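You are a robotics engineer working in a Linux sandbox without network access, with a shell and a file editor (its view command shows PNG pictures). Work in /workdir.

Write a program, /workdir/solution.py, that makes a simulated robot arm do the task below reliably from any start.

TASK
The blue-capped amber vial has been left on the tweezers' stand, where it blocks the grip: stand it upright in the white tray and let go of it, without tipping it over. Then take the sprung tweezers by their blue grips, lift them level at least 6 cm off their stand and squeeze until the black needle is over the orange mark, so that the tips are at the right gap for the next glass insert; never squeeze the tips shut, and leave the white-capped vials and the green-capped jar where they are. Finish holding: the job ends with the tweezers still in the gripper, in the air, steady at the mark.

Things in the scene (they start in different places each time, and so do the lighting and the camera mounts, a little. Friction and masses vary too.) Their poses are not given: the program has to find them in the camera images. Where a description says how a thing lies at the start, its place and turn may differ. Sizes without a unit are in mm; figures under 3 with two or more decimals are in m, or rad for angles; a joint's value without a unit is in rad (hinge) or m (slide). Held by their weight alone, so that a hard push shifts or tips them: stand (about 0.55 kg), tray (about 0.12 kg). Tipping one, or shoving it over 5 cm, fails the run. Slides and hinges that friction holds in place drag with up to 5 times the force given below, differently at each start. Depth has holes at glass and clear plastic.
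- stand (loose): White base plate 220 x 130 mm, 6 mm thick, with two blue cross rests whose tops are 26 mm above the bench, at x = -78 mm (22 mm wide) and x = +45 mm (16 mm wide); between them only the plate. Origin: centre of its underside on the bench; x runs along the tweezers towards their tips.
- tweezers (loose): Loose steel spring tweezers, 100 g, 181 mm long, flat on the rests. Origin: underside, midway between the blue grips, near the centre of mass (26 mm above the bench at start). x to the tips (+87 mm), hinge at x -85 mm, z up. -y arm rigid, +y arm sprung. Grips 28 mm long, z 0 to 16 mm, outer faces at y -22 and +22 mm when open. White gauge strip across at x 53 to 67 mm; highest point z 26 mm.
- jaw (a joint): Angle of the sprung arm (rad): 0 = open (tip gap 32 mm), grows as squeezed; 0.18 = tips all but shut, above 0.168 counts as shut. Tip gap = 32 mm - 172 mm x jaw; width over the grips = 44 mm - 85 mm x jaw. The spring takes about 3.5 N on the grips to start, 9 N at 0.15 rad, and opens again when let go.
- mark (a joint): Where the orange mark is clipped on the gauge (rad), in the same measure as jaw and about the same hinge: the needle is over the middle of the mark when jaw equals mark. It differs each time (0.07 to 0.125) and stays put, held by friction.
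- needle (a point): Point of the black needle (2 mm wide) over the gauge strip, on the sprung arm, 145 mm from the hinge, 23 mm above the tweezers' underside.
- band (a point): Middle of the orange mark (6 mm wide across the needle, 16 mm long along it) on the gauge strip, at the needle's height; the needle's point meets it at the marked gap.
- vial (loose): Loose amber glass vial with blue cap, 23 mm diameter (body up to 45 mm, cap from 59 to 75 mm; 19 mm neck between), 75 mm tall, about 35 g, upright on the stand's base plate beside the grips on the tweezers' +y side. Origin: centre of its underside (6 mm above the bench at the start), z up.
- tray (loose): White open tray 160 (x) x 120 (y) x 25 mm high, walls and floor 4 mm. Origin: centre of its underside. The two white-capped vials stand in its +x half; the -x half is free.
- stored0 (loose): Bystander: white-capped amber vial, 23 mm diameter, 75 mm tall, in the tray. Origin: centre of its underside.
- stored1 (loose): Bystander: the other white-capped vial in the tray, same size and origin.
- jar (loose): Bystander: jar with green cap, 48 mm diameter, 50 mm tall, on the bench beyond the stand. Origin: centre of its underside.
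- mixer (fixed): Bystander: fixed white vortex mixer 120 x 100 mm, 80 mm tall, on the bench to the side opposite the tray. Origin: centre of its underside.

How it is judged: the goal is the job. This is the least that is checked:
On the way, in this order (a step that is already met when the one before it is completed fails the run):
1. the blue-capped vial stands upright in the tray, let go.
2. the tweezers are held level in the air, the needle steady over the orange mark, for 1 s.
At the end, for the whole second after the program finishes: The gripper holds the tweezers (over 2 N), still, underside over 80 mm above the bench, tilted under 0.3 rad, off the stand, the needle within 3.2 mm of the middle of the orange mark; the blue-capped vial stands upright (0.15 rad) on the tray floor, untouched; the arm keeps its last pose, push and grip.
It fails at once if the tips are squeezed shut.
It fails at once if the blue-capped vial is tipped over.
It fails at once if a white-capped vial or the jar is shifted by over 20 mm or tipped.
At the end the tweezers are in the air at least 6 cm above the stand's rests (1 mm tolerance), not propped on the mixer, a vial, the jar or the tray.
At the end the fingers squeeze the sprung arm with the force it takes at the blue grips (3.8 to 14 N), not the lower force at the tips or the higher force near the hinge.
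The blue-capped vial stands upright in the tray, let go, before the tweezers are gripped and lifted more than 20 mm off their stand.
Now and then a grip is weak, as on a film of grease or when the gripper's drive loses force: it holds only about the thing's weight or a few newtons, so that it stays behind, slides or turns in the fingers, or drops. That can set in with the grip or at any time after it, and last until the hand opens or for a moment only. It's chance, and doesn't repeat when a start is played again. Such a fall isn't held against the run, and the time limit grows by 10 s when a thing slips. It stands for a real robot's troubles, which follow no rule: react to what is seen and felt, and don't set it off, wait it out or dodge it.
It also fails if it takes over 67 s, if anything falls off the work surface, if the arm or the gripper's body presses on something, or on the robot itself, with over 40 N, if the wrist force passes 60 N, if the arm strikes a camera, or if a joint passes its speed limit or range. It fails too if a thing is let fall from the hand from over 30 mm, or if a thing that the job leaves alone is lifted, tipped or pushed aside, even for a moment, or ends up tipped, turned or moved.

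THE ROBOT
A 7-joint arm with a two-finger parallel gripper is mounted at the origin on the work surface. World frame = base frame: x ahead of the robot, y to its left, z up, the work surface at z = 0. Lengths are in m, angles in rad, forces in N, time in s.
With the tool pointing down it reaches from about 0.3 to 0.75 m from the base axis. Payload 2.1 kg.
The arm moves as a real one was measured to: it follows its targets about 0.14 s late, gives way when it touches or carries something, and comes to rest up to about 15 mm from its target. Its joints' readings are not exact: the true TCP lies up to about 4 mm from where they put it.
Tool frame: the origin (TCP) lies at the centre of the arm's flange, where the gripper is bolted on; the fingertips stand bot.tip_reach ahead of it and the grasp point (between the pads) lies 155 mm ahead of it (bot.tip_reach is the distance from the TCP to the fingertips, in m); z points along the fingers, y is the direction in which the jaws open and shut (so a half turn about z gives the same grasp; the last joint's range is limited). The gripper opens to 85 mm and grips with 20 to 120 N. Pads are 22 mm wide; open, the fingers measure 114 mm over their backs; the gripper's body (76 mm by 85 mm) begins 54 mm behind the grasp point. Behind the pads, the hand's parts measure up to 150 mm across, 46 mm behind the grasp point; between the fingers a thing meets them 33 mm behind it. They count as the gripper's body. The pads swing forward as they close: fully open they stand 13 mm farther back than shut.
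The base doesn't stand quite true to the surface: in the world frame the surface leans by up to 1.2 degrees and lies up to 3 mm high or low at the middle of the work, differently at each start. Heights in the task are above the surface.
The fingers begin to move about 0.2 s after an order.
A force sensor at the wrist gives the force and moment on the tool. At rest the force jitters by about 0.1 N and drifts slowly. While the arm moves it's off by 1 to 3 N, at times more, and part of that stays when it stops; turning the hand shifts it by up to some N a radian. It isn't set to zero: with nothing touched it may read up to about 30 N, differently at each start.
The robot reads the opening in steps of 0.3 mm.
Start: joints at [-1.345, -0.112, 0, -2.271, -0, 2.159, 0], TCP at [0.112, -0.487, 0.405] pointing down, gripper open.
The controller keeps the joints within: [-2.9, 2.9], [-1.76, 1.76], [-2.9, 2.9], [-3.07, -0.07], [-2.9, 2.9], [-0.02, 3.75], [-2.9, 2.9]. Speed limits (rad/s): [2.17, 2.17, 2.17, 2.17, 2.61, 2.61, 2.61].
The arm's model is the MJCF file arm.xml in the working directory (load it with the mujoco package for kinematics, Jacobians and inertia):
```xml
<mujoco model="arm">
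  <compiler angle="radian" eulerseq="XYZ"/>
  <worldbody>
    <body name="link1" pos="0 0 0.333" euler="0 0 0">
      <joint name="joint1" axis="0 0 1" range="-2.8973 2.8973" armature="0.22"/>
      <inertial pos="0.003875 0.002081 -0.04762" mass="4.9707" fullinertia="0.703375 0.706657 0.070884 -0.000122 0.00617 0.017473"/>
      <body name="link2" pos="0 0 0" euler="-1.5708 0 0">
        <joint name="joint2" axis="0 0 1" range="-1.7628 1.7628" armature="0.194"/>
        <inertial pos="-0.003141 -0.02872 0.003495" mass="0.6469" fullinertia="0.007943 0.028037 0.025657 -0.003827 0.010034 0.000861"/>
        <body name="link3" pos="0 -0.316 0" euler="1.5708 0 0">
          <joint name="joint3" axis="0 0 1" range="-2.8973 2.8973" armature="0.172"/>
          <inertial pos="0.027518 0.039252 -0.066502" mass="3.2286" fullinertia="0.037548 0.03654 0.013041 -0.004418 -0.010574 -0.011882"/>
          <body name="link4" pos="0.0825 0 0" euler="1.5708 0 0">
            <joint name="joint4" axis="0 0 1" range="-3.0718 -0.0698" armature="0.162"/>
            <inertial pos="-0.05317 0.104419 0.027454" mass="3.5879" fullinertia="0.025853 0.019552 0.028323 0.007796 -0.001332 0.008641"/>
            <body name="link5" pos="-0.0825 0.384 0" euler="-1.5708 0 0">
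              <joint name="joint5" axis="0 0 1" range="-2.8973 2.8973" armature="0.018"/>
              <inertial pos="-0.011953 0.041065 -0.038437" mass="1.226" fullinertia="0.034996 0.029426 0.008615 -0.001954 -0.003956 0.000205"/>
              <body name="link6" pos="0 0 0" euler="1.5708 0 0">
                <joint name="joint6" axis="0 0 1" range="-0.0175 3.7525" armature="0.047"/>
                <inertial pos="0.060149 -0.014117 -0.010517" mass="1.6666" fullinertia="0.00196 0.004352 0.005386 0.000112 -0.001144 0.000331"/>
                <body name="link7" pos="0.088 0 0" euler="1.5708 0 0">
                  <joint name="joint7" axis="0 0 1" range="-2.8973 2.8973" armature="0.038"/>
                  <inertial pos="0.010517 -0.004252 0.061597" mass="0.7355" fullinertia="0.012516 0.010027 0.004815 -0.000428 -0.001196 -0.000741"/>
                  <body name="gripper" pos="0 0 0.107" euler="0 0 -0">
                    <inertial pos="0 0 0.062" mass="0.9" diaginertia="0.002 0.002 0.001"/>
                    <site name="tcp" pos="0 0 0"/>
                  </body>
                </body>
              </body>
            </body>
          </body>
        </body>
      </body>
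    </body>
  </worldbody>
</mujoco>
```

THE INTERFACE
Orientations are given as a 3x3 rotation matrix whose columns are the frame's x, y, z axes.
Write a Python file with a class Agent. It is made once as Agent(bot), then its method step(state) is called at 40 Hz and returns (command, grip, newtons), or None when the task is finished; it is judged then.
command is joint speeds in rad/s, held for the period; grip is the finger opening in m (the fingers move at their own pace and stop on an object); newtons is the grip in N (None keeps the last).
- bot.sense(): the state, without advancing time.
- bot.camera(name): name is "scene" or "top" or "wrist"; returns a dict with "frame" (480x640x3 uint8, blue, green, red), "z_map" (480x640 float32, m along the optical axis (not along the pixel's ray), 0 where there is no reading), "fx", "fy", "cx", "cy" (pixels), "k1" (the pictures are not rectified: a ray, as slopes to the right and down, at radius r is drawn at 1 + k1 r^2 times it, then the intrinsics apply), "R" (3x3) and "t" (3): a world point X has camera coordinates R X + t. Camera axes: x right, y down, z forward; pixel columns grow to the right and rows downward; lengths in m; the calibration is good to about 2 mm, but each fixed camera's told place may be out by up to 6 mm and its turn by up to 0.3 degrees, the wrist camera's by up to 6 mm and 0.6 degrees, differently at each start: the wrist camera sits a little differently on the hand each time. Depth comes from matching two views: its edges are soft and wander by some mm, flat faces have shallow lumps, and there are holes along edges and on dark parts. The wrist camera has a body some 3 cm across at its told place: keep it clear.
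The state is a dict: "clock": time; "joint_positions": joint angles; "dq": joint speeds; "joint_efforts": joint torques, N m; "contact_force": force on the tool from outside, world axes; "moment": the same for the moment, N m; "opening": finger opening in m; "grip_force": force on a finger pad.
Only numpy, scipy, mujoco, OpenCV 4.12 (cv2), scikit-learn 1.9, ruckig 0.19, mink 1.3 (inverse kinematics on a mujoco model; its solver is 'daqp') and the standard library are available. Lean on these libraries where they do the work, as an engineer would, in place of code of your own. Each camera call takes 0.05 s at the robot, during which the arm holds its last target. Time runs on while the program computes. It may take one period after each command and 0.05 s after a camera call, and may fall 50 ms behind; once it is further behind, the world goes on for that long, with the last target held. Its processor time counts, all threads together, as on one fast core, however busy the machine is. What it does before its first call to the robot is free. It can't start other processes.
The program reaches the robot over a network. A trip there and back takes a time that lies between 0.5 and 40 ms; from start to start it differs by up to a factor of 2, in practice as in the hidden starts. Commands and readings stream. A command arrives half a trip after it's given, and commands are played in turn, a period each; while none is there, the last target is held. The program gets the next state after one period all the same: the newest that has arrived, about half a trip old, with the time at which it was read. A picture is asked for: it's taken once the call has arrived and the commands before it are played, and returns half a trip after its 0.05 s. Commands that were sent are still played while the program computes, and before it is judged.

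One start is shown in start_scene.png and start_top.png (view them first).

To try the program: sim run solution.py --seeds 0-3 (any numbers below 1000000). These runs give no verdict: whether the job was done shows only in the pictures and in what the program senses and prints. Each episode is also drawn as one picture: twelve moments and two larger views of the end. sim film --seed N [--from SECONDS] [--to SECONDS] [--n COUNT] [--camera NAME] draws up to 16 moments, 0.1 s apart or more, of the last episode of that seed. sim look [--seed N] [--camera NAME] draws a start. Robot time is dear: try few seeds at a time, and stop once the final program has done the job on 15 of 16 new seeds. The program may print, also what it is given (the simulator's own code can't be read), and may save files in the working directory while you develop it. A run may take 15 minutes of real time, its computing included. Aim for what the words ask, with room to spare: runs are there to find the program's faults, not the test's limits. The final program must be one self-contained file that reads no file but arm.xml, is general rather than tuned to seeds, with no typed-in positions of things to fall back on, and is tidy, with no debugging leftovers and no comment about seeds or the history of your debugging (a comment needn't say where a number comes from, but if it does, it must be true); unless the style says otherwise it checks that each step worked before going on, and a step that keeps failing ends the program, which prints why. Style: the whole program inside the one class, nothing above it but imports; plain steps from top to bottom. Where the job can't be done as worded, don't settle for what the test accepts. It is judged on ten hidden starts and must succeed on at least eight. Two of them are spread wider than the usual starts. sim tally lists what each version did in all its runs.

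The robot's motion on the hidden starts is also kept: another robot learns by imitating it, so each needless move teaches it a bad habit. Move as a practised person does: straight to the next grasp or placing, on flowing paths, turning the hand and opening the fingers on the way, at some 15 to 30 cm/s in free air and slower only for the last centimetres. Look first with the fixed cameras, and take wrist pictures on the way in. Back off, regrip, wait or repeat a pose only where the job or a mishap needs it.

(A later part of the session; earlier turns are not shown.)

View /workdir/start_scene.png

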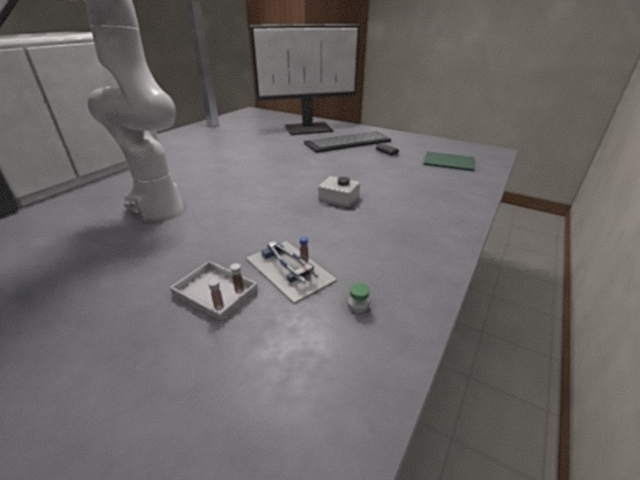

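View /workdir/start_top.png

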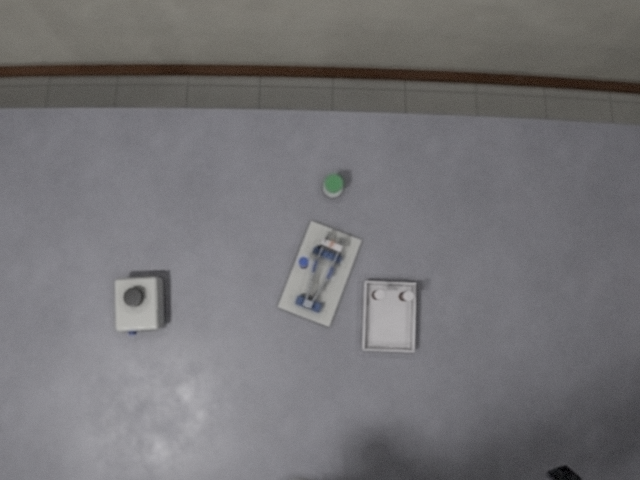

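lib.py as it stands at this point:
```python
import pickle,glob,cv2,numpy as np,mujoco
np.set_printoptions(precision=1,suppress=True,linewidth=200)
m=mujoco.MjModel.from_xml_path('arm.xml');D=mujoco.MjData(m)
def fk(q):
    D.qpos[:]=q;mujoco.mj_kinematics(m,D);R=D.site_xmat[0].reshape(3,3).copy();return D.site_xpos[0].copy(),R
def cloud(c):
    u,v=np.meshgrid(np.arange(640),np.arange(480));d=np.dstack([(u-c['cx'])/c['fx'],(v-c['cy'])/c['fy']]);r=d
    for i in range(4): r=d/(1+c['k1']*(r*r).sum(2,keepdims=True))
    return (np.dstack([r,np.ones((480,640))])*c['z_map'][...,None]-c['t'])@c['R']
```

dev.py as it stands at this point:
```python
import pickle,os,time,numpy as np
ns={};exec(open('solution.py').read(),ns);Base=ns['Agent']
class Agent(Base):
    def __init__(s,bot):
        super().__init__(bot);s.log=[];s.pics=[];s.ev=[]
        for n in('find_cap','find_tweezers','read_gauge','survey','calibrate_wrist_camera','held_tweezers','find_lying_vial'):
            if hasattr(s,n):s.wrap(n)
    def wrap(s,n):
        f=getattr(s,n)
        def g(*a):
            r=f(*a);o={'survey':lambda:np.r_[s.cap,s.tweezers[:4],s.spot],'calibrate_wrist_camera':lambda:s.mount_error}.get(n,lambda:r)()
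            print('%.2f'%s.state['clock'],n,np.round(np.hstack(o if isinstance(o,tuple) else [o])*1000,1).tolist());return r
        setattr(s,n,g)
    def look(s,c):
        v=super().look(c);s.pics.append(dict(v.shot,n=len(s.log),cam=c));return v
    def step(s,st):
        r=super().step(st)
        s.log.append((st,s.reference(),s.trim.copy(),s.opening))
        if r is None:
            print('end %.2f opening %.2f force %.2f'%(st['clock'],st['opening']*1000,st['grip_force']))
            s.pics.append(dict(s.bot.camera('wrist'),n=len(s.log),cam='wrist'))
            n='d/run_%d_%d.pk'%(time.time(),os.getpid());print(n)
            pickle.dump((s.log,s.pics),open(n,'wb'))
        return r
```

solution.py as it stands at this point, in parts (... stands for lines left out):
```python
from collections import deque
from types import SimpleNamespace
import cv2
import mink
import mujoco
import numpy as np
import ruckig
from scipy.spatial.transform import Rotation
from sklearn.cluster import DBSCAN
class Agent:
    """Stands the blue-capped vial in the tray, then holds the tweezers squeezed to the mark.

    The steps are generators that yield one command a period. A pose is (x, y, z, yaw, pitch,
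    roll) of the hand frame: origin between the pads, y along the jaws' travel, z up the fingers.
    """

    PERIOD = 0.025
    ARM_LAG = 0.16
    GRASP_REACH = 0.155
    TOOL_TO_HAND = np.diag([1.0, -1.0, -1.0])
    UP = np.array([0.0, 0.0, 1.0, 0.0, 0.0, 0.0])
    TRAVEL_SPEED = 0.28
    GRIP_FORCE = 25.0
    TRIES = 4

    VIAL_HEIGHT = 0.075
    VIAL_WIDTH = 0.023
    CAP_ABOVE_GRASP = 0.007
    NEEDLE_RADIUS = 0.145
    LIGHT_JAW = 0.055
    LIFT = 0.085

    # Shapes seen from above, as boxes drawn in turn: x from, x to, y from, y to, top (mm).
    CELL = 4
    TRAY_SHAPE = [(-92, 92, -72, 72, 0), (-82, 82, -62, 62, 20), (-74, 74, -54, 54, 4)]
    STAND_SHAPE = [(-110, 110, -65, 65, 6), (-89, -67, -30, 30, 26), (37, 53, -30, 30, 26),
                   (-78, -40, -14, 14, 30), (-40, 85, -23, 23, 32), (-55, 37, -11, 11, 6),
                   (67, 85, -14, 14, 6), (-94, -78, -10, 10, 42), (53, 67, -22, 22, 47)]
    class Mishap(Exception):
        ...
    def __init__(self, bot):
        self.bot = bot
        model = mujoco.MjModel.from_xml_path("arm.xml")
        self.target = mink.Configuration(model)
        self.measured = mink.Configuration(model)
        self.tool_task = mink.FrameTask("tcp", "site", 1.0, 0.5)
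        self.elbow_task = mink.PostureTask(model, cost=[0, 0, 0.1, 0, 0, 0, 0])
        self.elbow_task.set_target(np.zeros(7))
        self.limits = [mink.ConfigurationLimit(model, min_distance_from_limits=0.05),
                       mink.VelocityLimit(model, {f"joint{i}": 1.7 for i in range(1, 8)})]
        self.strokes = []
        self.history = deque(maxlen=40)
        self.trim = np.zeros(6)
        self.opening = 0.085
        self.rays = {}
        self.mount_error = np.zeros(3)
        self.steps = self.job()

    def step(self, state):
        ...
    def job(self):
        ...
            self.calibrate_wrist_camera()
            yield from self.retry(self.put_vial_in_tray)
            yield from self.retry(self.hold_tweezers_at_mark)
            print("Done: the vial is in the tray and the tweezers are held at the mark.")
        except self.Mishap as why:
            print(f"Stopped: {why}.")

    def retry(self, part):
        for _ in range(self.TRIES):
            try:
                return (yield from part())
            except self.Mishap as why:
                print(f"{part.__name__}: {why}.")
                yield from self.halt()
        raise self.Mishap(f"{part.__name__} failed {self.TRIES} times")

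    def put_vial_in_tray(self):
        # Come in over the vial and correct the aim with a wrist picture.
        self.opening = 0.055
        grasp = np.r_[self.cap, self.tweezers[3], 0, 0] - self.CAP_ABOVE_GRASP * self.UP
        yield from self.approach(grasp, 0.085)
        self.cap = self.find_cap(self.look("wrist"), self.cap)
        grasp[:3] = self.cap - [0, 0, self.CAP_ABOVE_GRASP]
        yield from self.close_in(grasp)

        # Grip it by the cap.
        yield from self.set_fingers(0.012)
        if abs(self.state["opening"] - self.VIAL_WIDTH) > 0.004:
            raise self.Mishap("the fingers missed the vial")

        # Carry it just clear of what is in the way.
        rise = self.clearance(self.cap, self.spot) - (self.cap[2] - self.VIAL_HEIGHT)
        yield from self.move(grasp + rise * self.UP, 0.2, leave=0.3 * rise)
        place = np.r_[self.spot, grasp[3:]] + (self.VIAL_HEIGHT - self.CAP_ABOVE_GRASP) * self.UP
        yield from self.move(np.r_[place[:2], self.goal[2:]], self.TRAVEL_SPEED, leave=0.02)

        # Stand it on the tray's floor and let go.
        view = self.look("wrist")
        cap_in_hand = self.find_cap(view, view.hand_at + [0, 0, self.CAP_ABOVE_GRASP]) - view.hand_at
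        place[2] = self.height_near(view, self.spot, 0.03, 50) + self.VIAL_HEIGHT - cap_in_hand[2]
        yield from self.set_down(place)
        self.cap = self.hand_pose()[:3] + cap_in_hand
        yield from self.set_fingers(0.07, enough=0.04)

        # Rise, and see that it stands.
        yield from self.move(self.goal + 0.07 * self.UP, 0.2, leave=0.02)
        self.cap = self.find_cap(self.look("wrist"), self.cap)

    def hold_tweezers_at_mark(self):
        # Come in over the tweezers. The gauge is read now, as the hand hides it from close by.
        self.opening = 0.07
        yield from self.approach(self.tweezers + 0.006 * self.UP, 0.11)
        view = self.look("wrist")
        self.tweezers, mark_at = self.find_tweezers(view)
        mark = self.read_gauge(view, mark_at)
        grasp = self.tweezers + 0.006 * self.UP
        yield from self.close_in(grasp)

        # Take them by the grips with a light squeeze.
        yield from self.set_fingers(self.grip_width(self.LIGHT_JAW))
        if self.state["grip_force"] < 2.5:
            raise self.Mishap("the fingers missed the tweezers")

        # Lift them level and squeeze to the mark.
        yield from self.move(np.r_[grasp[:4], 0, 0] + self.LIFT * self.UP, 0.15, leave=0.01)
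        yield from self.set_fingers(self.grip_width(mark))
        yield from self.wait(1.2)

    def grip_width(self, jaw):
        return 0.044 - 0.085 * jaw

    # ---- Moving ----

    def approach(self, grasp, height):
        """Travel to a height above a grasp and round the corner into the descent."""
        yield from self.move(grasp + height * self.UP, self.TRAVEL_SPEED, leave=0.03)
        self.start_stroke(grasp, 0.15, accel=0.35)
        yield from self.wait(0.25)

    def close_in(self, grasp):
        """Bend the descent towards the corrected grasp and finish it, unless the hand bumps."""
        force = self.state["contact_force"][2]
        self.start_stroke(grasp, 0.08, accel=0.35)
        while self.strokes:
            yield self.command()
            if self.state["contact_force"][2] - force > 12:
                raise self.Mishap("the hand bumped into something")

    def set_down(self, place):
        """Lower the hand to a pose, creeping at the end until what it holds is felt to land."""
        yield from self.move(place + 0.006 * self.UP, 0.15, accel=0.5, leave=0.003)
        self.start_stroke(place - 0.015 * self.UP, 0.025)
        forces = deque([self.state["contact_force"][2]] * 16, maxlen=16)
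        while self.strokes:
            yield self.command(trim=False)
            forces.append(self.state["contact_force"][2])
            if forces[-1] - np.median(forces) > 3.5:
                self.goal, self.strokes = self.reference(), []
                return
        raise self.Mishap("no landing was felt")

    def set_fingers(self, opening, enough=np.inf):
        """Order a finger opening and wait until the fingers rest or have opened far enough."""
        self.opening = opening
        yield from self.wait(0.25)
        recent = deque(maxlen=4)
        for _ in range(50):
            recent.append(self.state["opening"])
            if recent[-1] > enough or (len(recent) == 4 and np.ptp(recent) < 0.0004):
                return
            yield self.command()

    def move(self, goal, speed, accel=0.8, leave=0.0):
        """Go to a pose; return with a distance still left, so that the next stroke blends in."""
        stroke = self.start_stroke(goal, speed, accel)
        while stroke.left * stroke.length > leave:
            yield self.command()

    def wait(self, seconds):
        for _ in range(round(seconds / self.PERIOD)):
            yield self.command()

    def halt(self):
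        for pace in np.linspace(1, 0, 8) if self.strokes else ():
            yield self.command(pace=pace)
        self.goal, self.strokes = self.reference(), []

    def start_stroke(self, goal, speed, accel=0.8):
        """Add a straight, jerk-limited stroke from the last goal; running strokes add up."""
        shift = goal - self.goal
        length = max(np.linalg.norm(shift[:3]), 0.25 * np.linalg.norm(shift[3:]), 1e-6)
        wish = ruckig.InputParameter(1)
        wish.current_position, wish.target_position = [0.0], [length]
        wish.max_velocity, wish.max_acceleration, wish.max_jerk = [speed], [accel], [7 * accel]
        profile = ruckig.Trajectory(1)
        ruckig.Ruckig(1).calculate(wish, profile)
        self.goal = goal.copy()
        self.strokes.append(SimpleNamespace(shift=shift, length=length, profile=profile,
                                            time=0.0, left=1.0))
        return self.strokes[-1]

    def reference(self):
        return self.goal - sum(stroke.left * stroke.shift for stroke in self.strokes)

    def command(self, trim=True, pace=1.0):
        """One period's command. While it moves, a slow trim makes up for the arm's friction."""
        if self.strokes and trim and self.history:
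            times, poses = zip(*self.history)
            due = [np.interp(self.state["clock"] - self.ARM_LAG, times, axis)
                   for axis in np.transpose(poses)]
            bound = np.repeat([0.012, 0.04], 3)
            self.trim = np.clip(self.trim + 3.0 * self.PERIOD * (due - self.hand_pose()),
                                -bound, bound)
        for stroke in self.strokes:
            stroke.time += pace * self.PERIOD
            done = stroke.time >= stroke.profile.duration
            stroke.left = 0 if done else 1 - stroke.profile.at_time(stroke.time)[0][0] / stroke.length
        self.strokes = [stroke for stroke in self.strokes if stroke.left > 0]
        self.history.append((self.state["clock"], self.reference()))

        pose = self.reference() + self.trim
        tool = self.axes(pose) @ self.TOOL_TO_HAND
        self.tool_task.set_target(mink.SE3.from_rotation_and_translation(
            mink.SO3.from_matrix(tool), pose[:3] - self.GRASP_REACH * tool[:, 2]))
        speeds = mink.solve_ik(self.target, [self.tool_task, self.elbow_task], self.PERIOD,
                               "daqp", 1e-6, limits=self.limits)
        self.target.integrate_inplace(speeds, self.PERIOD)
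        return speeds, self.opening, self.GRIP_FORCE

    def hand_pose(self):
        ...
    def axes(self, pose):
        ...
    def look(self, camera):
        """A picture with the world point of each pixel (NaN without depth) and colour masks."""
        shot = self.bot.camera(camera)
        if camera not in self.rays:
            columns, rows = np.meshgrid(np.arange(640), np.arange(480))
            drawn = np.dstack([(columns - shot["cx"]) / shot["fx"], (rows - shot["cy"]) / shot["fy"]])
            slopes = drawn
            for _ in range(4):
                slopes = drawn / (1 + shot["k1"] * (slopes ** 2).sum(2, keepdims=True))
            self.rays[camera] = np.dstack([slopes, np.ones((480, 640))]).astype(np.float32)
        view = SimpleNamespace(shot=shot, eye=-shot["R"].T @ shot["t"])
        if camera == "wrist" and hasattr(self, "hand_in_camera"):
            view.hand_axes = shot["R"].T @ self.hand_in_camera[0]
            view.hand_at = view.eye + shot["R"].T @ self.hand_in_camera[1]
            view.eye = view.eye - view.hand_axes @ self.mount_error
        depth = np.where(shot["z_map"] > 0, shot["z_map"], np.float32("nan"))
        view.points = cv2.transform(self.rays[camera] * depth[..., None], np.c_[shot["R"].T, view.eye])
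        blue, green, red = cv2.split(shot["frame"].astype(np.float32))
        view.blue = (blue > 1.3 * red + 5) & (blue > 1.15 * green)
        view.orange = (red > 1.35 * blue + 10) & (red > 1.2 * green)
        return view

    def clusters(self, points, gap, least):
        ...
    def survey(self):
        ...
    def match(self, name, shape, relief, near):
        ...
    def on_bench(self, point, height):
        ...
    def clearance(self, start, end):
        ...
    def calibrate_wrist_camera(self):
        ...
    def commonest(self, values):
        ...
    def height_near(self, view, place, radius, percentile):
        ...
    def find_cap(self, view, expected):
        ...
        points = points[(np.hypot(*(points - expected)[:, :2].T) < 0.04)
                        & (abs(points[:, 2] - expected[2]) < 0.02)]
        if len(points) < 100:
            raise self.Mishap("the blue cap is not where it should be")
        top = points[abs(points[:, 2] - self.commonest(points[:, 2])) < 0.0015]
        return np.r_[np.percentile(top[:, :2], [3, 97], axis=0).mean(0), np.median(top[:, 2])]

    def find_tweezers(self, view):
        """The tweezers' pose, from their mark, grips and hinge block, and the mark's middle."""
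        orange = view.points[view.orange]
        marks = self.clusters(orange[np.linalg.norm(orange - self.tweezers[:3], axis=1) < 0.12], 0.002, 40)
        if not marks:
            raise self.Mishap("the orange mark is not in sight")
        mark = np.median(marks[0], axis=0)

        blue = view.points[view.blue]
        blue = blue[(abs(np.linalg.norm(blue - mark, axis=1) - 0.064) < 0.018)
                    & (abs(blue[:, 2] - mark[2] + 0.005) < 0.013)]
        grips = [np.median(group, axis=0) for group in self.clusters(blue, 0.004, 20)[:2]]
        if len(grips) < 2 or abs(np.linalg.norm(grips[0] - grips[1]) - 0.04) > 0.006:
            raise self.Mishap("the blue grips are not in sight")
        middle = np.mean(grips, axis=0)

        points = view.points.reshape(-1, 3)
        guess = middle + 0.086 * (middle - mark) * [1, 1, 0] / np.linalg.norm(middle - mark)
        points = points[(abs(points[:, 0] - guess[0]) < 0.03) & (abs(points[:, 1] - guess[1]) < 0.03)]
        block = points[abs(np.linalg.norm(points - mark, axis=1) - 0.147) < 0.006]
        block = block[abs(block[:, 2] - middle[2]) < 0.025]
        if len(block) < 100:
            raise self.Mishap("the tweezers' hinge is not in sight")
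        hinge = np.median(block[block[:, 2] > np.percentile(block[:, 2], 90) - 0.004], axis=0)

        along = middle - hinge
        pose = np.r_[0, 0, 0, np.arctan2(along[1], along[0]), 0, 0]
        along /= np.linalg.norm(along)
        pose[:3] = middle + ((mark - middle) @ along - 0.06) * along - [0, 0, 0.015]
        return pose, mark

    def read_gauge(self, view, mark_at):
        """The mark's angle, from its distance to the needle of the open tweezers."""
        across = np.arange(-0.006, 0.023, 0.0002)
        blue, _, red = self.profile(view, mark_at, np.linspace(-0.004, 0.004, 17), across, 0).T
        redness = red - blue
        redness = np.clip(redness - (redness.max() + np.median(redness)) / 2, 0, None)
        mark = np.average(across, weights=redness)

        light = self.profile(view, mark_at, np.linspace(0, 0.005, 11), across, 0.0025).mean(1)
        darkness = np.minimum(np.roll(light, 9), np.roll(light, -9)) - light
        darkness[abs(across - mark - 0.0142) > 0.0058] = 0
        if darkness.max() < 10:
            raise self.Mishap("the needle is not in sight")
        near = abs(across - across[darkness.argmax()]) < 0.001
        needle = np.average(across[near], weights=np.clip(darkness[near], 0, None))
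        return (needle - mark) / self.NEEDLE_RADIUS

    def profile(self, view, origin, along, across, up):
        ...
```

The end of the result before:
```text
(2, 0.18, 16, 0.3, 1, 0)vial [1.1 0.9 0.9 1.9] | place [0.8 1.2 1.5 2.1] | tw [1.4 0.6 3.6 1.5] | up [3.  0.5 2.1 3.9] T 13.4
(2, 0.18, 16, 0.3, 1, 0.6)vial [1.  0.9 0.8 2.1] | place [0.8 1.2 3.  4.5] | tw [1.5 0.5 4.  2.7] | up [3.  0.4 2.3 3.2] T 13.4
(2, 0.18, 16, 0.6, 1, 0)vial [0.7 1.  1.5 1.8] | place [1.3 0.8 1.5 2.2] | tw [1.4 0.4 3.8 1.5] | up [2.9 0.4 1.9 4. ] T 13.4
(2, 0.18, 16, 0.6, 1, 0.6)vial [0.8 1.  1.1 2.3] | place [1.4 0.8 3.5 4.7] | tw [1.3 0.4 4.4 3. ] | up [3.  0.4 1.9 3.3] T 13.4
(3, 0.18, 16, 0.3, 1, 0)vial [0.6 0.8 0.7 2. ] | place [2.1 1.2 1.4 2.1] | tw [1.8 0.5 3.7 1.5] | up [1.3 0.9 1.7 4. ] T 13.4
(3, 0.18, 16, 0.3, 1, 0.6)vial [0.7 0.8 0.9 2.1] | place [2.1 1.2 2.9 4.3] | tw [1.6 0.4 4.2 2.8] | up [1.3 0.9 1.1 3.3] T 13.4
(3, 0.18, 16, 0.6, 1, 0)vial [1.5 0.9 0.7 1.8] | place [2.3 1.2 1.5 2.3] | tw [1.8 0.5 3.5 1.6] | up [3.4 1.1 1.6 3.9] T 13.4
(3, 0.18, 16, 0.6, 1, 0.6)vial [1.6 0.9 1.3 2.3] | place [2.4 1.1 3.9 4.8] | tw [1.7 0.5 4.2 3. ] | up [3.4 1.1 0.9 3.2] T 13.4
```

```bash
cd /workdir; python - <<'E'
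s=open('solution.py').read()
s='\n'.join(l for l in s.split('\n') if '#DBG' not in l)
a=s.index('    def retry(');b=s.index('    def move(self')
s=s[:a]+'''    def retry(self, part):
        for attempt in range(self.TRIES):
            try:
                return (yield from part(0.03 * attempt))
            except self.Mishap as why:
                print(f"{part.__name__}: {why}.")
                yield from self.back_off()
        raise self.Mishap(f"{part.__name__} failed {self.TRIES} times")

    def put_vial_in_tray(self, higher):
        # Come in over the vial and correct the aim with a wrist picture.
        self.opening = 0.05
        grasp = np.r_[self.cap, self.tweezers[3], 0, 0] - self.CAP_ABOVE_GRASP * self.UP
        yield from self.approach(grasp, 0.085 + higher)
        self.cap = self.find_cap(self.look("wrist"), self.cap)
        grasp[:3] = self.cap - [0, 0, self.CAP_ABOVE_GRASP]
        yield from self.close_in(grasp)

        # Grip it by the cap and lift it just clear of what is in the way.
        yield from self.set_fingers(0.012)
        self.put_back = grasp
        self.check_vial_firm()
        rise = self.clearance(self.cap, self.spot) - (self.cap[2] - self.VIAL_HEIGHT)
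        yield from self.move(grasp + rise * self.UP, 0.2, leave=0.25 * rise, check=self.check_vial_firm)

        # Carry it over, once it is seen to have come along.
        carry = self.start_stroke(np.r_[self.spot[:2], self.goal[2:]], self.TRAVEL_SPEED)
        yield from self.wait(0.1, check=self.check_vial_firm)
        if self.cap_in_hand(self.look("wrist"))[2] < self.CAP_ABOVE_GRASP - 0.008:
            raise self.Mishap("the vial slides in the fingers")
        self.put_back = None
        yield from self.follow(carry, leave=0.02, check=self.check_vial_held)

        # Stand it on the tray's floor and let go.
        view = self.look("wrist")
        cap = self.cap_in_hand(view)
        floor = self.height_near(view, self.spot, 0.03, 50)
        yield from self.set_down(np.r_[self.spot[:2], floor + self.VIAL_HEIGHT - cap[2], grasp[3:]])
        self.cap = np.r_[(self.hand_pose()[:3] + cap)[:2], floor + self.VIAL_HEIGHT]
        yield from self.set_fingers(self.TWEEZERS_OPENING, enough=0.035)

        # Rise, and see that it stands.
        yield from self.move(self.goal + 0.07 * self.UP, 0.2, leave=0.015)
        self.find_cap(self.look("wrist"), self.cap)

    def check_vial_held(self):
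        if abs(self.state["opening"] - self.VIAL_WIDTH) > 0.005:
            raise self.Mishap("the vial is not between the fingers")

    def check_vial_firm(self):
        self.check_vial_held()
        if self.state["grip_force"] < 0.4 * self.GRIP_FORCE:
            raise self.Mishap("the grip on the vial is weak")

    def hold_tweezers_at_mark(self, higher):
        # Come in over the tweezers. The gauge is read now, as the hand hides it from close by.
        self.opening = self.TWEEZERS_OPENING
        yield from self.approach(np.r_[self.tweezers[:4], 0, 0] + self.GRASP_UP_GRIPS * self.UP, 0.11 + higher)
        view = self.look("wrist")
        self.tweezers, mark_at = self.find_tweezers(view)
        mark = self.read_gauge(view, mark_at)
        grasp = self.tweezers + self.GRASP_UP_GRIPS * self.UP
        grasp[2] = max(grasp[2], self.height_near(view, grasp[:3] - [0, 0, 0.02], 0.03, 30) + 0.022)
        above_underside = grasp[2] - self.tweezers[2]
        yield from self.close_in(grasp)

        # Take them by the grips with a light squeeze.
        yield from self.set_fingers(self.grip_width(self.LIGHT_JAW))
        self.put_back = grasp
        self.check_spring_felt()

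        # Lift them level and squeeze to the mark.
        lifted = np.r_[self.on_bench(grasp, self.HOLD_HEIGHT + above_underside), grasp[3], 0, 0]
        yield from self.move(lifted, 0.15, leave=0.01, check=self.check_spring_felt)
        yield from self.set_fingers(self.grip_width(mark))

        # Hold them, and see that they stay level and at the mark.
        for _ in range(2):
            yield from self.wait(0.6, check=self.check_spring_felt)
            tilt, sink, shift = self.held_tweezers(self.look("wrist"), above_underside)
            if abs(tilt) > 0.15 or sink > 0.008 or abs(shift) > 0.008:
                raise self.Mishap("the tweezers have slipped in the fingers")
        if abs(self.state["opening"] - self.grip_width(mark)) > 0.0007:
            raise self.Mishap("the fingers do not hold the marked gap")

    def grip_width(self, jaw):
        return 0.044 - 0.085 * jaw

    def check_spring_felt(self):
        if self.state["grip_force"] < 3 or self.state["opening"] > self.opening + 0.002:
            raise self.Mishap("the grip on the tweezers is weak or lost")

    def back_off(self):
        """After a mishap: put back what is still held, open the fingers and rise clear."""
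        yield from self.halt()
        held = self.state["grip_force"] > 0.3
        if held and self.put_back is not None and self.goal[2] > self.put_back[2] + 0.002:
            yield from self.move(np.r_[self.put_back[:2], self.goal[2], self.put_back[3:]], 0.15, leave=0.005)
            yield from self.set_down(self.put_back)
        self.put_back = None
        yield from self.set_fingers(self.TWEEZERS_OPENING, enough=0.055)
        clear = self.on_bench(self.goal, 0.13)[2]
        if self.goal[2] < clear:
            yield from self.move(np.r_[self.goal[:2], clear, self.goal[3:]], 0.2, leave=0.015)

    # ---- Moving ----

    def approach(self, grasp, height):
        """Travel to a height above a grasp and round the corner into the descent."""
        yield from self.move(grasp + height * self.UP, self.TRAVEL_SPEED, leave=0.03)
        self.start_stroke(grasp, 0.15, accel=0.35)
        yield from self.wait(0.25)

    def close_in(self, grasp):
        """Bend the descent towards the corrected grasp and finish it, unless the hand bumps."""
        force = self.state["contact_force"][2]
        self.start_stroke(grasp, 0.08, accel=0.35)
        while sum(stroke.left * stroke.length for stroke in self.strokes) > 0.0005:
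            yield self.command()
            if self.state["contact_force"][2] - force > 12:
                raise self.Mishap("the hand bumped into something")

    def set_down(self, place):
        """Lower the hand to a pose, creeping at the end until what it holds is felt to land."""
        if self.goal[2] > place[2] + 0.012:
            yield from self.move(place + 0.009 * self.UP, 0.15, accel=0.5, leave=0.003)
        self.start_stroke(place - 0.012 * self.UP, 0.025)
        forces = deque([self.state["contact_force"][2]] * 20, maxlen=20)
        heights = deque([np.inf], maxlen=3)
        while self.strokes:
            yield self.command()
            forces.append(self.state["contact_force"][2])
            heights.append(self.hand_pose()[2])
            if forces[-1] - np.median(forces) > 3 and heights[0] - heights[-1] < 0.0006:
                self.goal, self.strokes = self.reference(), []
                self.goal[2] = heights[-1] - 0.002

    def set_fingers(self, opening, enough=np.inf):
        """Order a finger opening and wait until the fingers rest or have opened far enough."""
        self.opening = opening
        yield from self.wait(0.3)
        recent = deque(maxlen=4)
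        for _ in range(50):
            recent.append(self.state["opening"])
            if recent[-1] > enough or (len(recent) == 4 and np.ptp(recent) < 0.0004):
                return
            yield self.command()

'''+s[b:]
a=s.index('    def move(self');b=s.index('    def halt(')
s=s[:a]+'''    def move(self, goal, speed, accel=0.8, leave=0.0, check=None):
        yield from self.follow(self.start_stroke(goal, speed, accel), leave, check)

    def follow(self, stroke, leave, check):
        """Run a stroke; return with a distance still left, so that the next one blends in."""
        while stroke.left * stroke.length > leave:
            yield from self.wait(self.PERIOD, check)

    def wait(self, seconds, check=None):
        for _ in range(round(seconds / self.PERIOD)):
            yield self.command()
            if check:
                check()

'''+s[b:]
a=s.index('    def command(self');b=s.index("        for stroke in self.strokes:\n            stroke.time")
s=s[:a]+'''    def trim_friction(self):
        """Joint friction leaves the hand off its path: slowly trim the axes that are near rest."""
        times, poses = map(np.array, zip(*self.history))
        travel = np.ptp(poses, axis=0)
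        if travel.any():
            due = [np.interp(self.state["clock"] - self.ARM_LAG, times, axis) for axis in poses.T]
            gain = self.TRIM_GAIN / (1 + (2.5 * travel / self.TRIM_LIMIT) ** 2)
            self.trim += gain * self.PERIOD * (due - self.hand_pose())
            self.trim = np.clip(self.trim, -self.TRIM_LIMIT, self.TRIM_LIMIT)

    def command(self, pace=1.0):
        """Advance the strokes by one period and return the command that follows them."""
'''+s[b:]
s=s.replace('''self.reference()))

        pose''','''self.reference()))
        self.trim_friction()

        pose''')
s=s.replace("ARM_LAG = 0.16","ARM_LAG = 0.18\n    TRIM_GAIN = np.array([2.5, 2.5, 0.0, 2.5, 2.5, 2.5])\n    TRIM_LIMIT = np.repeat([0.012, 0.04], 3)").replace("deque(maxlen=40)","deque(maxlen=16)")
s=s.replace("    LIFT = 0.085\n","    TWEEZERS_OPENING = 0.066\n    GRASP_UP_GRIPS = 0.006\n    HOLD_HEIGHT = 0.108\n")
s=s.replace("        self.rays = {}\n","        self.put_back = None\n        self.rays = {}\n        self.hand_in_camera = None\n").replace('hasattr(self, "hand_in_camera")','self.hand_in_camera')
s=s.replace('''    def find_tweezers(''','''    def cap_in_hand(self, view):
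        """Where the held vial's cap is, from the grasp point along the world's axes."""
        return self.find_cap(view, view.hand_at) - view.hand_at

    def find_tweezers(''')
s=s.replace('''        grips = [np.median(group, axis=0) for group in self.clusters(blue, 0.004, 20)[:2]]
''','''        grips = [np.r_[np.median(group[:, :2], axis=0), np.percentile(group[:, 2], 80)]
                 for group in self.clusters(blue, 0.004, 20)[:2]]
''')
a=s.index("        along = middle - hinge");b=s.index("    def read_gauge")
s=s[:a]+'''        # Above the underside, the hinge block is 14 mm high, the grips 16 mm and the mark 22.5 mm.
        yaw = np.arctan2(*(middle - hinge)[1::-1])
        pitch = np.arcsin((hinge[2] - mark[2] + 0.0085) / 0.146)
        across = (grips[0] - grips[1]) @ self.axes(np.r_[middle, yaw, pitch, 0])
        roll = np.arctan(across[2] / across[1])
        pose = np.r_[middle, yaw, pitch, roll if abs(roll) > 0.08 else 0]
        axes = self.axes(pose)
        pose[:3] += axes @ [(mark - middle) @ axes[:, 0] - 0.06, 0, -0.016]
        return pose, mark

    def held_tweezers(self, view, above_underside):
        """How far the held tweezers have tilted, sunk and slid lengthwise in the fingers."""
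        points = (view.points[::2, ::2].reshape(-1, 3) - view.hand_at) @ view.hand_axes
        x, y, z = points[(abs(points[:, 1]) < 0.025) & (abs(points[:, 2]) < 0.04)].T
        arms, block = abs(x + 0.035) < 0.01, x < -0.074
        if arms.sum() < 20 or block.sum() < 50:
            raise self.Mishap("the tweezers are not seen in the hand")
        arm_top, block_top = np.percentile(z[arms], 70) - 0.012, np.median(z[block]) - 0.014
        tilt = np.arctan2(block_top - arm_top, 0.051)
        rear = np.percentile(x[block & (abs(z - block_top - 0.014) < 0.003)], 2)
        return tilt, 0.035 * np.tan(tilt) - arm_top - above_underside, rear + 0.094

'''+s[b:]
open('solution.py','w').write(s)
E
cat > flip.py <<'E'
ns={};exec(open('dev.py').read(),ns);import numpy as np
class Agent(ns['Agent']):
    def hand_pose(s):
        p=super().hand_pose()
        if p[3]<-2:p[3]+=2*np.pi
        return p
    def hold_tweezers_at_mark(s,higher):
        s.opening=.066
        yield from s.approach(np.r_[s.tweezers[:4],0,0]+.006*s.UP,.11)
        v=s.look('wrist');s.tweezers,m=s.find_tweezers(v);mark=s.read_gauge(v,m)
        yield from s.halt()
        g=s.tweezers+.006*s.UP;g[3]+=np.pi;g[4:]*=-1
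        yield from s.move(g+.1*s.UP,.4)
        yield from s.wait(.3)
        v=s.look('wrist');s.tweezers,m=s.find_tweezers(v);s.read_gauge(v,m);g=s.tweezers+.006*s.UP;g[3]+=np.pi;g[4:]*=-1
        yield from s.close_in(g);yield from s.wait(.4);s.look('wrist')
        yield from s.set_fingers(s.grip_width(.055))
        yield from s.move(g+.08*s.UP,.15);yield from s.wait(.2)
        for j in(.055,.07,.095,mark,.125):
            yield from s.set_fingers(s.grip_width(j));s.look('wrist');print('jaw %.4f'%j,s.state['opening'],s.state['grip_force'])
E
sim run flip.py --seeds 0-0; sim run flip.py --seeds 4-4
```

```text
seed 0: ran (20.86 s, 0.2 s of it while the program computed)
  peaks (forces smoothed over 0.04 s; joint_speed as a share of its limit): {'wrist_N': 3.94, 'joint_speed': 0.62}
  printed:
    0.00 survey [605.5, 60.4, 83.4, 653.5, 84.4, 28.7, -341.6, 467.4, -260.4, 2.5]
    0.00 calibrate_wrist_camera [3.0, 3.3, 2.7]
    3.38 find_cap [599.7, 58.6, 86.2]
    5.23 find_cap [600.2, 59.8, 108.2]
    6.64 find_cap [482.8, -220.5, 131.8]
    8.77 find_cap [466.7, -261.3, 80.5]
    10.65 find_tweezers [645.0, 81.0, 32.20000076293945, -403.8999938964844, -5.800000190734863, 0.0, 701.2000122070312, 60.29999923706055, 54.900001525878906]
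    10.65 read_gauge [107.1]
    13.78 find_tweezers [646.4000244140625, 82.30000305175781, 32.400001525878906, -398.1000061035156, 0.20000000298023224, 0.0, 702.7999877929688, 61.599998474121094, 54.599998474121094]
    13.78 read_gauge [109.8]
    jaw 0.0550 0.039324 5.420361126889475
    jaw 0.0700 0.03828 5.87205771531444
    jaw 0.0950 0.036192 6.612501070994767
    jaw 0.1071 0.035148 6.967492043283983
    jaw 0.1250 0.033408 7.494184841634706
    Done: the vial is in the tray and the tweezers are held at the mark.
    end 19.45 opening 33.41 force 7.49
    d/run_1799217943_8071.pk
seed 0 drawn, picture: /workdir/pics/film_7_0.png
1 run
seed 4: ran (20.84 s, 0.23 s of it while the program computed)
  peaks (forces smoothed over 0.04 s; joint_speed as a share of its limit): {'wrist_N': 4.23, 'joint_speed': 0.61}
  printed:
    0.00 survey [641.1, 28.3, 79.1, 613.1, -3.7, 24.5, -641.6, 543.8, 371.7, 2.8]
    0.00 calibrate_wrist_camera [-1.3, 1.4, -4.1]
    3.41 find_cap [642.6, 25.6, 86.0]
    5.28 find_cap [645.9, 27.1, 112.5]
    6.73 find_cap [547.7, 325.3, 140.6]
    8.79 find_cap [544.2, 372.0, 84.2]
    10.62 find_tweezers [610.7000122070312, -6.199999809265137, 31.899999618530273, -686.7000122070312, -4.800000190734863, 0.0, 659.9000244140625, -40.70000076293945, 54.29999923706055]
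    10.62 read_gauge [102.0]
    13.77 find_tweezers [611.4000244140625, -6.0, 31.799999237060547, -676.2000122070312, 4.5, 0.0, 660.5999755859375, -40.70000076293945, 53.70000076293945]
    13.77 read_gauge [104.4]
    jaw 0.0550 0.039324 5.320483025279827
    jaw 0.0700 0.03828 5.802927358163288
    jaw 0.0950 0.036192 6.521237567067146
    jaw 0.1020 0.035496 6.730450987815857
    jaw 0.1250 0.033408 7.424707476966432
    Done: the vial is in the tray and the tweezers are held at the mark.
    end 19.43 opening 33.41 force 7.42
    d/run_1799217990_9449.pk
seed 4 drawn, picture: /workdir/pics/film_8_4.png
1 run
```

```bash
cd /workdir; cat > fl.py <<'E'
from lib import *
import sys
ims=[]
for f in sys.argv[1:]:
    log,p=pickle.load(open(f,'rb'));row=[]
    for c in p[-7:-1]:
        fr=c['frame'].astype(float);o=(fr[...,2]>1.35*fr[...,0]+10)&(fr[...,2]>1.2*fr[...,1])&(c['z_map']>0)&(c['z_map']<.15)
        v,u=np.nonzero(o);z=np.median(c['z_map'][o]);u0,v0=int(u.mean()),int(v.mean())
        row.append(cv2.resize(c['frame'][v0-60:v0+60,u0-50:u0+30+0],None,fx=4,fy=4,interpolation=cv2.INTER_CUBIC));print(u.mean(),v.mean(),z)
    ims.append(np.hstack(row))
cv2.imwrite('o.png',np.vstack(ims+[np.hstack([p[-8]['frame'],p[-7]['frame'],p[-3]['frame']])]))
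E
python fl.py d/run_1799217943_8071.pk d/run_1799217990_9449.pk
```

View /workdir/o.png

```text
307.49547511312215 192.19570135746605 0.10454199
289.040415704388 195.07505773672057 0.10542172
285.50627137970355 195.0102622576967 0.10561091
282.74330708661415 197.88976377952756 0.105572276
278.0429252782194 199.59777424483306 0.10570492
272.6608442503639 198.8471615720524 0.10609547
296.7826086956522 176.57888198757763 0.11053841
282.24617346938777 178.34821428571428 0.111310706
279.1316455696203 178.89240506329114 0.11153879
277.26778242677824 182.76778242677824 0.11187479
273.7007874015748 183.63779527559055 0.11206699
267.9571209800919 181.7228177641654 0.112254195
```

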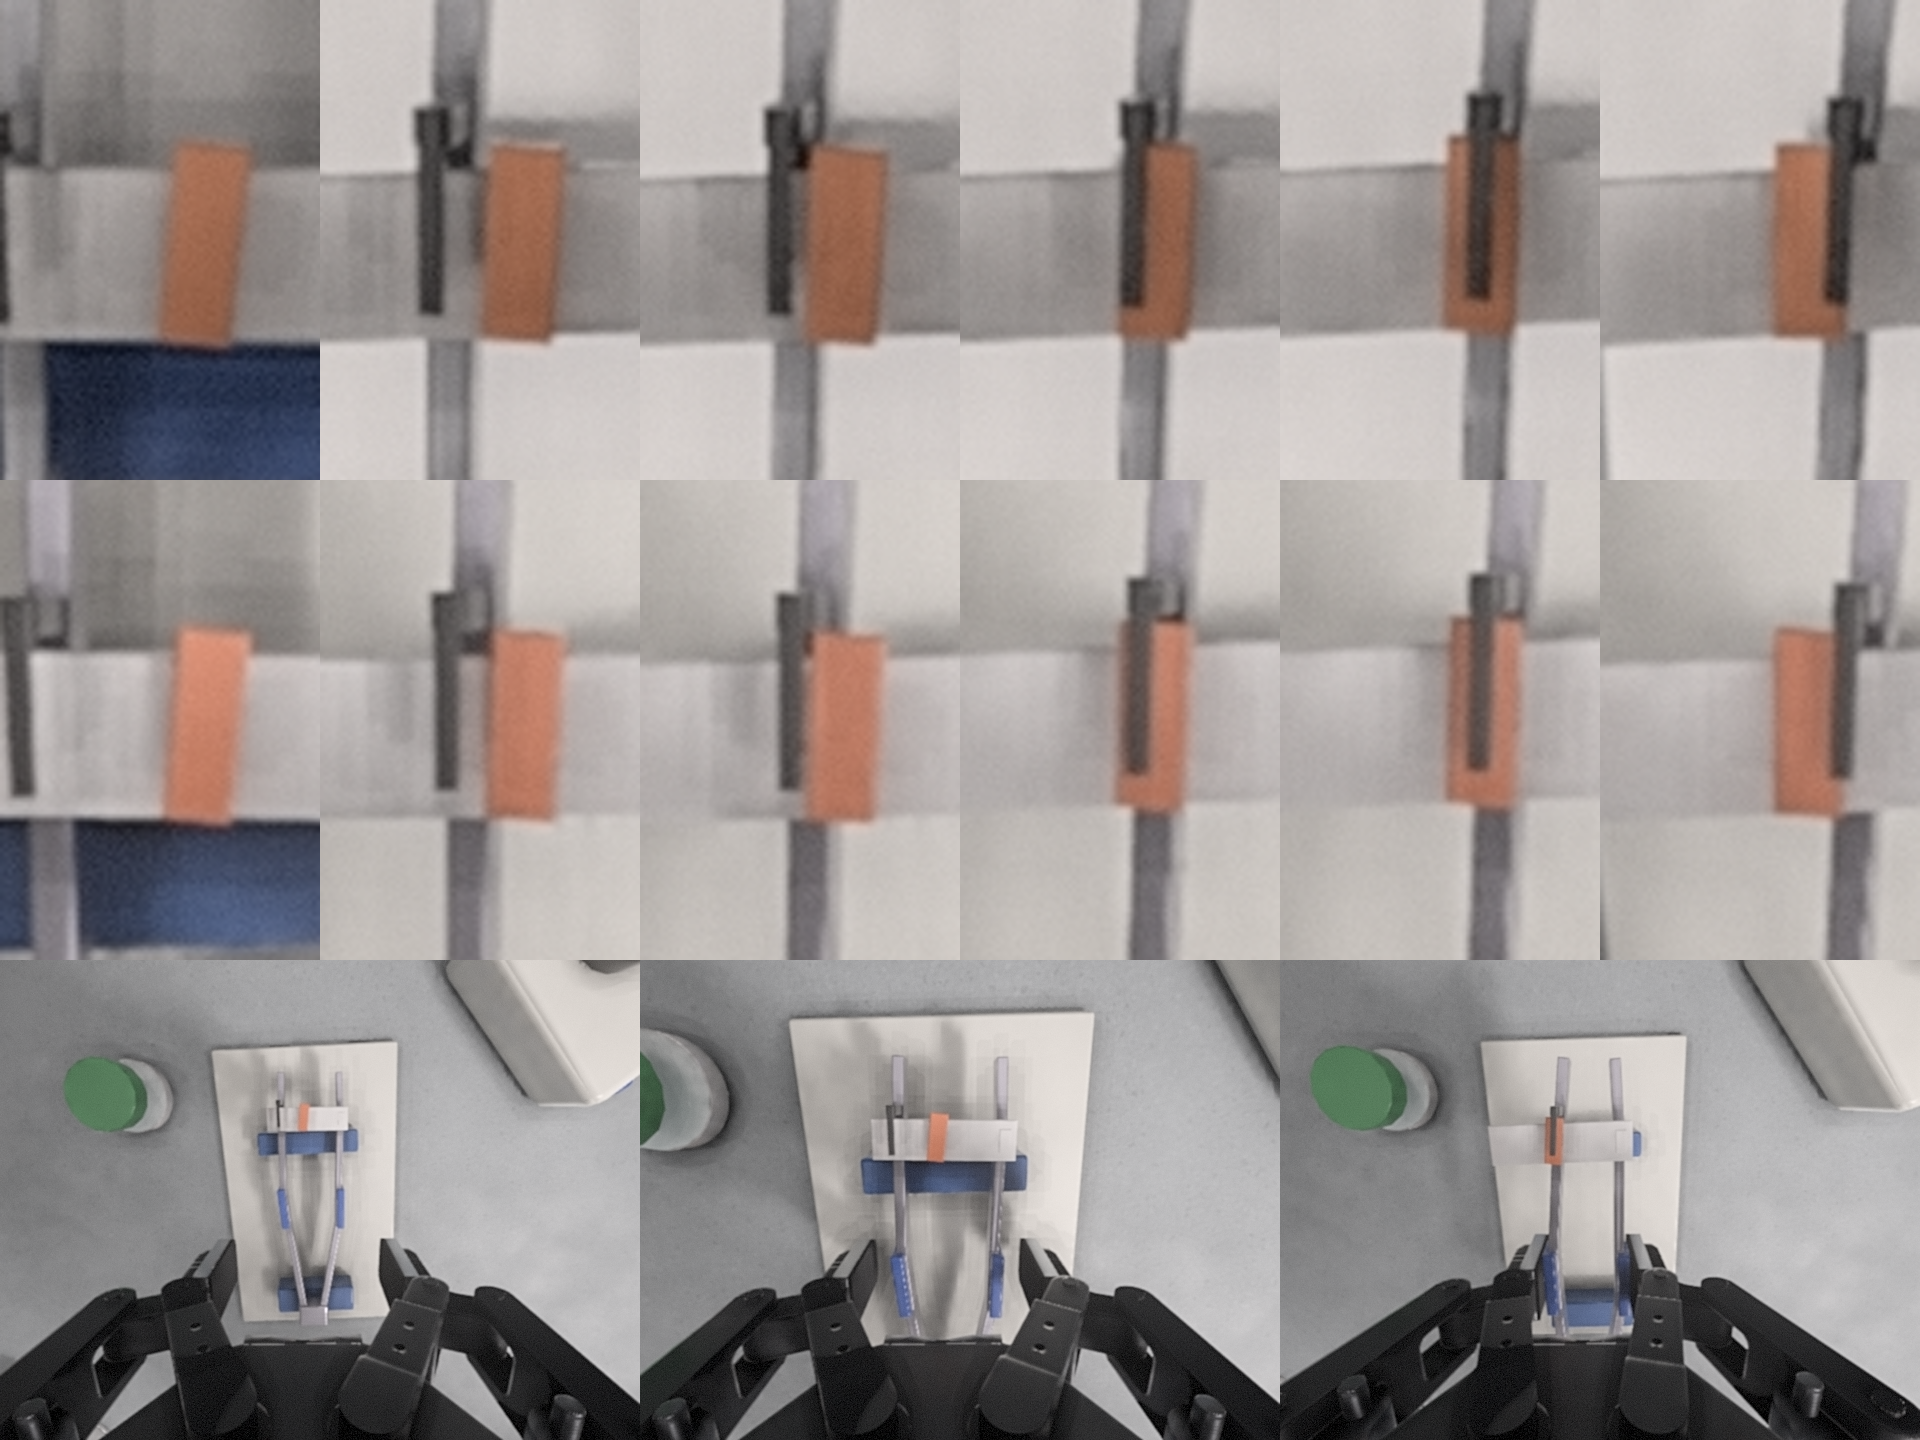

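```bash
cd /workdir; sed -i 's/np.round(np.hstack(o if isinstance(o,tuple) else \[o\])\*1000,1)/np.round(np.hstack(o if isinstance(o,tuple) else [o]).astype(float)*1000,1)/' dev.py; sim run dev.py --seeds 5-12
```

```text
seed 5: ran (24.19 s, 0.25 s of it while the program computed)
  peaks (forces smoothed over 0.04 s; joint_speed as a share of its limit): {'wrist_N': 5.15, 'joint_speed': 0.32}
  printed:
    0.00 survey [509.8, -9.0, 75.2, 509.8, -53.0, 19.4, -241.6, 495.6, -362.5, -8.0]
    0.00 calibrate_wrist_camera [-4.5, 2.7, -2.1]
    3.01 find_cap [511.1, -7.8, 82.2]
    put_vial_in_tray: the grip on the vial is weak.
    7.16 find_cap [508.7, -6.9, 82.1]
    put_vial_in_tray: the grip on the vial is weak.
    11.74 find_cap [507.5, -6.9, 81.9]
    13.99 find_cap [507.6, -6.7, 100.3]
    15.42 find_cap [491.4, -305.9, 132.6]
    17.48 find_cap [496.9, -364.6, 75.0]
    19.05 find_tweezers [506.0, -53.2, 27.0, -270.9, -2.1, 0.0, 565.1, -64.2, 49.2]
    19.05 read_gauge [91.9]
    22.12 held_tweezers [-12.9, 1.5, -0.3]
    22.78 held_tweezers [-13.5, 1.5, -0.2]
    Done: the vial is in the tray and the tweezers are held at the mark.
    end 22.78 opening 36.19 force 6.72
    d/run_1799218087_10912.pk
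seed 6: ran (15.5 s, 0.28 s of it while the program computed)
  peaks (forces smoothed over 0.04 s; joint_speed as a share of its limit): {'wrist_N': 4.2, 'joint_speed': 0.36}
  printed:
    0.00 survey [478.3, 118.9, 87.2, 498.3, 74.9, 31.9, -241.6, 560.8, -224.9, 8.7]
    0.00 calibrate_wrist_camera [0.0, 3.1, 4.8]
    3.33 find_cap [479.3, 121.9, 86.9]
    5.21 find_cap [479.2, 123.0, 111.0]
    6.63 find_cap [536.9, -170.8, 145.9]
    8.77 find_cap [560.5, -226.3, 83.7]
    10.32 find_tweezers [502.1, 74.6, 32.0, -303.8, 4.7, 0.0, 559.9, 58.0, 53.9]
    10.32 read_gauge [118.8]
    13.44 held_tweezers [-6.2, 1.2, -1.8]
    14.10 held_tweezers [-6.7, 1.1, -1.7]
    Done: the vial is in the tray and the tweezers are held at the mark.
    end 14.10 opening 34.10 force 7.37
    d/run_1799218051_10916.pk
seed 7: ran (14.6 s, 0.26 s of it while the program computed)
  peaks (forces smoothed over 0.04 s; joint_speed as a share of its limit): {'wrist_N': 3.92, 'joint_speed': 0.41}
  printed:
    0.00 survey [497.5, 168.2, 84.0, 489.5, 132.2, 28.3, -41.6, 573.2, 326.8, 10.6]
    0.00 calibrate_wrist_camera [-0.0, -0.4, 1.7]
    3.52 find_cap [497.5, 172.8, 86.1]
    5.37 find_cap [496.9, 174.0, 106.9]
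    6.15 find_cap [531.3, 277.7, 143.4]
    8.20 find_cap [573.2, 325.7, 88.4]
    9.43 find_tweezers [485.6, 134.4, 30.6, -43.6, -23.7, 0.0, 545.3, 139.0, 54.3]
    9.43 read_gauge [79.5]
    12.53 held_tweezers [-9.1, 0.9, -0.1]
    13.19 held_tweezers [-8.8, 1.0, -0.1]
    Done: the vial is in the tray and the tweezers are held at the mark.
    end 13.19 opening 37.24 force 6.21
    d/run_1799218048_10913.pk
seed 8: ran (14.6 s, 0.25 s of it while the program computed)
  peaks (forces smoothed over 0.04 s; joint_speed as a share of its limit): {'wrist_N': 3.34, 'joint_speed': 0.35}
  printed:
    0.00 survey [562.8, 174.6, 84.0, 578.8, 134.6, 29.0, 58.4, 588.6, 339.1, 6.4]
    0.00 calibrate_wrist_camera [1.3, -0.9, 1.6]
    3.66 find_cap [563.5, 180.3, 83.1]
    5.51 find_cap [563.9, 180.9, 104.4]
    6.26 find_cap [564.7, 289.1, 141.1]
    8.22 find_cap [588.9, 336.8, 81.4]
    9.42 find_tweezers [581.8, 137.6, 28.5, 45.2, -2.5, 0.0, 641.4, 147.0, 50.8]
    9.42 read_gauge [88.7]
    12.54 held_tweezers [-2.9, 0.5, -0.5]
    13.20 held_tweezers [-3.4, 0.5, -0.3]
    Done: the vial is in the tray and the tweezers are held at the mark.
    end 13.20 opening 36.54 force 6.58
    d/run_1799218051_10914.pk
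seed 9: ran (15.42 s, 0.22 s of it while the program computed)
  peaks (forces smoothed over 0.04 s; joint_speed as a share of its limit): {'wrist_N': 3.35, 'joint_speed': 0.32}
  printed:
    0.00 survey [584.6, 90.9, 80.8, 600.6, 54.9, 25.9, 158.4, 602.7, -229.0, 6.0]
    0.00 calibrate_wrist_camera [0.1, 3.6, 1.9]
    3.42 find_cap [576.6, 89.7, 82.0]
    5.30 find_cap [577.3, 87.7, 107.8]
    6.60 find_cap [585.2, -180.4, 142.9]
    8.78 find_cap [600.5, -231.2, 82.7]
    10.26 find_tweezers [594.3, 51.3, 27.8, 102.0, 14.2, 0.0, 654.1, 59.5, 48.9]
    10.26 read_gauge [112.5]
    13.36 held_tweezers [-3.8, 1.0, 1.6]
    14.01 held_tweezers [-3.1, 1.1, 1.6]
    Done: the vial is in the tray and the tweezers are held at the mark.
    end 14.01 opening 34.45 force 7.54
    d/run_1799218088_12694.pk
seed 10: ran (19.97 s, 0.25 s of it while the program computed)
  peaks (forces smoothed over 0.04 s; joint_speed as a share of its limit): {'wrist_N': 4.17, 'joint_speed': 0.31}
  printed:
    0.00 survey [518.7, -12.5, 80.3, 506.7, -56.5, 25.0, -241.6, 425.0, 291.5, 8.3]
    0.00 calibrate_wrist_camera [3.4, -2.4, -2.2]
    3.03 find_cap [518.8, -13.7, 85.0]
    put_vial_in_tray: the grip on the vial is weak.
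    7.71 find_cap [513.3, -12.4, 85.1]
    9.77 find_cap [519.7, -12.5, 103.8]
    11.07 find_cap [435.1, 247.9, 125.9]
    13.07 find_cap [428.5, 291.6, 86.8]
    14.82 find_tweezers [506.6, -60.3, 30.2, -259.6, 8.1, 0.0, 565.8, -71.7, 51.9]
    14.82 read_gauge [100.7]
    17.91 held_tweezers [-11.8, -0.5, -2.2]
    18.56 held_tweezers [-13.6, -0.6, -2.0]
    Done: the vial is in the tray and the tweezers are held at the mark.
    end 18.56 opening 35.50 force 6.75
    d/run_1799218116_12896.pk
seed 11: ran (14.39 s, 0.25 s of it while the program computed)
  peaks (forces smoothed over 0.04 s; joint_speed as a share of its limit): {'wrist_N': 4.15, 'joint_speed': 0.39}
  printed:
    0.00 survey [476.5, 58.1, 72.3, 492.5, 102.1, 17.0, -141.6, 593.3, 282.9, -5.9]
    0.00 calibrate_wrist_camera [4.6, 2.8, -1.5]
    3.13 find_cap [483.0, 61.0, 78.4]
    5.01 find_cap [489.4, 62.7, 102.3]
    6.07 find_cap [560.1, 239.9, 136.1]
    8.04 find_cap [593.3, 281.0, 76.8]
    9.25 find_tweezers [496.7, 102.7, 23.4, -170.1, -16.5, 0.0, 555.8, 94.7, 46.7]
    9.25 read_gauge [118.8]
    12.32 held_tweezers [-6.6, 1.2, -0.4]
    12.98 held_tweezers [-8.5, 1.1, -0.6]
    Done: the vial is in the tray and the tweezers are held at the mark.
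    end 12.98 opening 34.10 force 7.60
    d/run_1799218092_12900.pk
seed 12: ran (15.47 s, 0.23 s of it while the program computed)
  peaks (forces smoothed over 0.04 s; joint_speed as a share of its limit): {'wrist_N': 4.26, 'joint_speed': 0.33}
  printed:
    0.00 survey [646.4, 0.3, 78.0, 622.4, -39.7, 22.9, -441.6, 481.3, -326.0, 1.0]
    0.00 calibrate_wrist_camera [-2.1, 1.0, 4.1]
    3.36 find_cap [649.3, -4.3, 84.9]
    5.21 find_cap [655.5, -4.0, 107.3]
    6.67 find_cap [508.7, -289.5, 128.3]
    8.72 find_cap [481.5, -326.9, 83.7]
    10.32 find_tweezers [621.8, -43.6, 30.4, -437.3, -25.4, 0.0, 678.7, -62.2, 54.0]
    10.32 read_gauge [82.0]
    13.40 held_tweezers [-8.4, -1.6, -1.0]
    14.06 held_tweezers [-10.1, -1.6, -1.0]
    Done: the vial is in the tray and the tweezers are held at the mark.
    end 14.06 opening 37.24 force 6.34
    d/run_1799218121_15000.pk
seed 5 drawn, picture: /workdir/pics/film_16_5.png
seed 6 drawn, picture: /workdir/pics/film_16_6.png
seed 7 drawn, picture: /workdir/pics/film_16_7.png
seed 8 drawn, picture: /workdir/pics/film_16_8.png
seed 9 drawn, picture: /workdir/pics/film_16_9.png
seed 10 drawn, picture: /workdir/pics/film_16_10.png
seed 11 drawn, picture: /workdir/pics/film_16_11.png
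seed 12 drawn, picture: /workdir/pics/film_16_12.png
8 run
```

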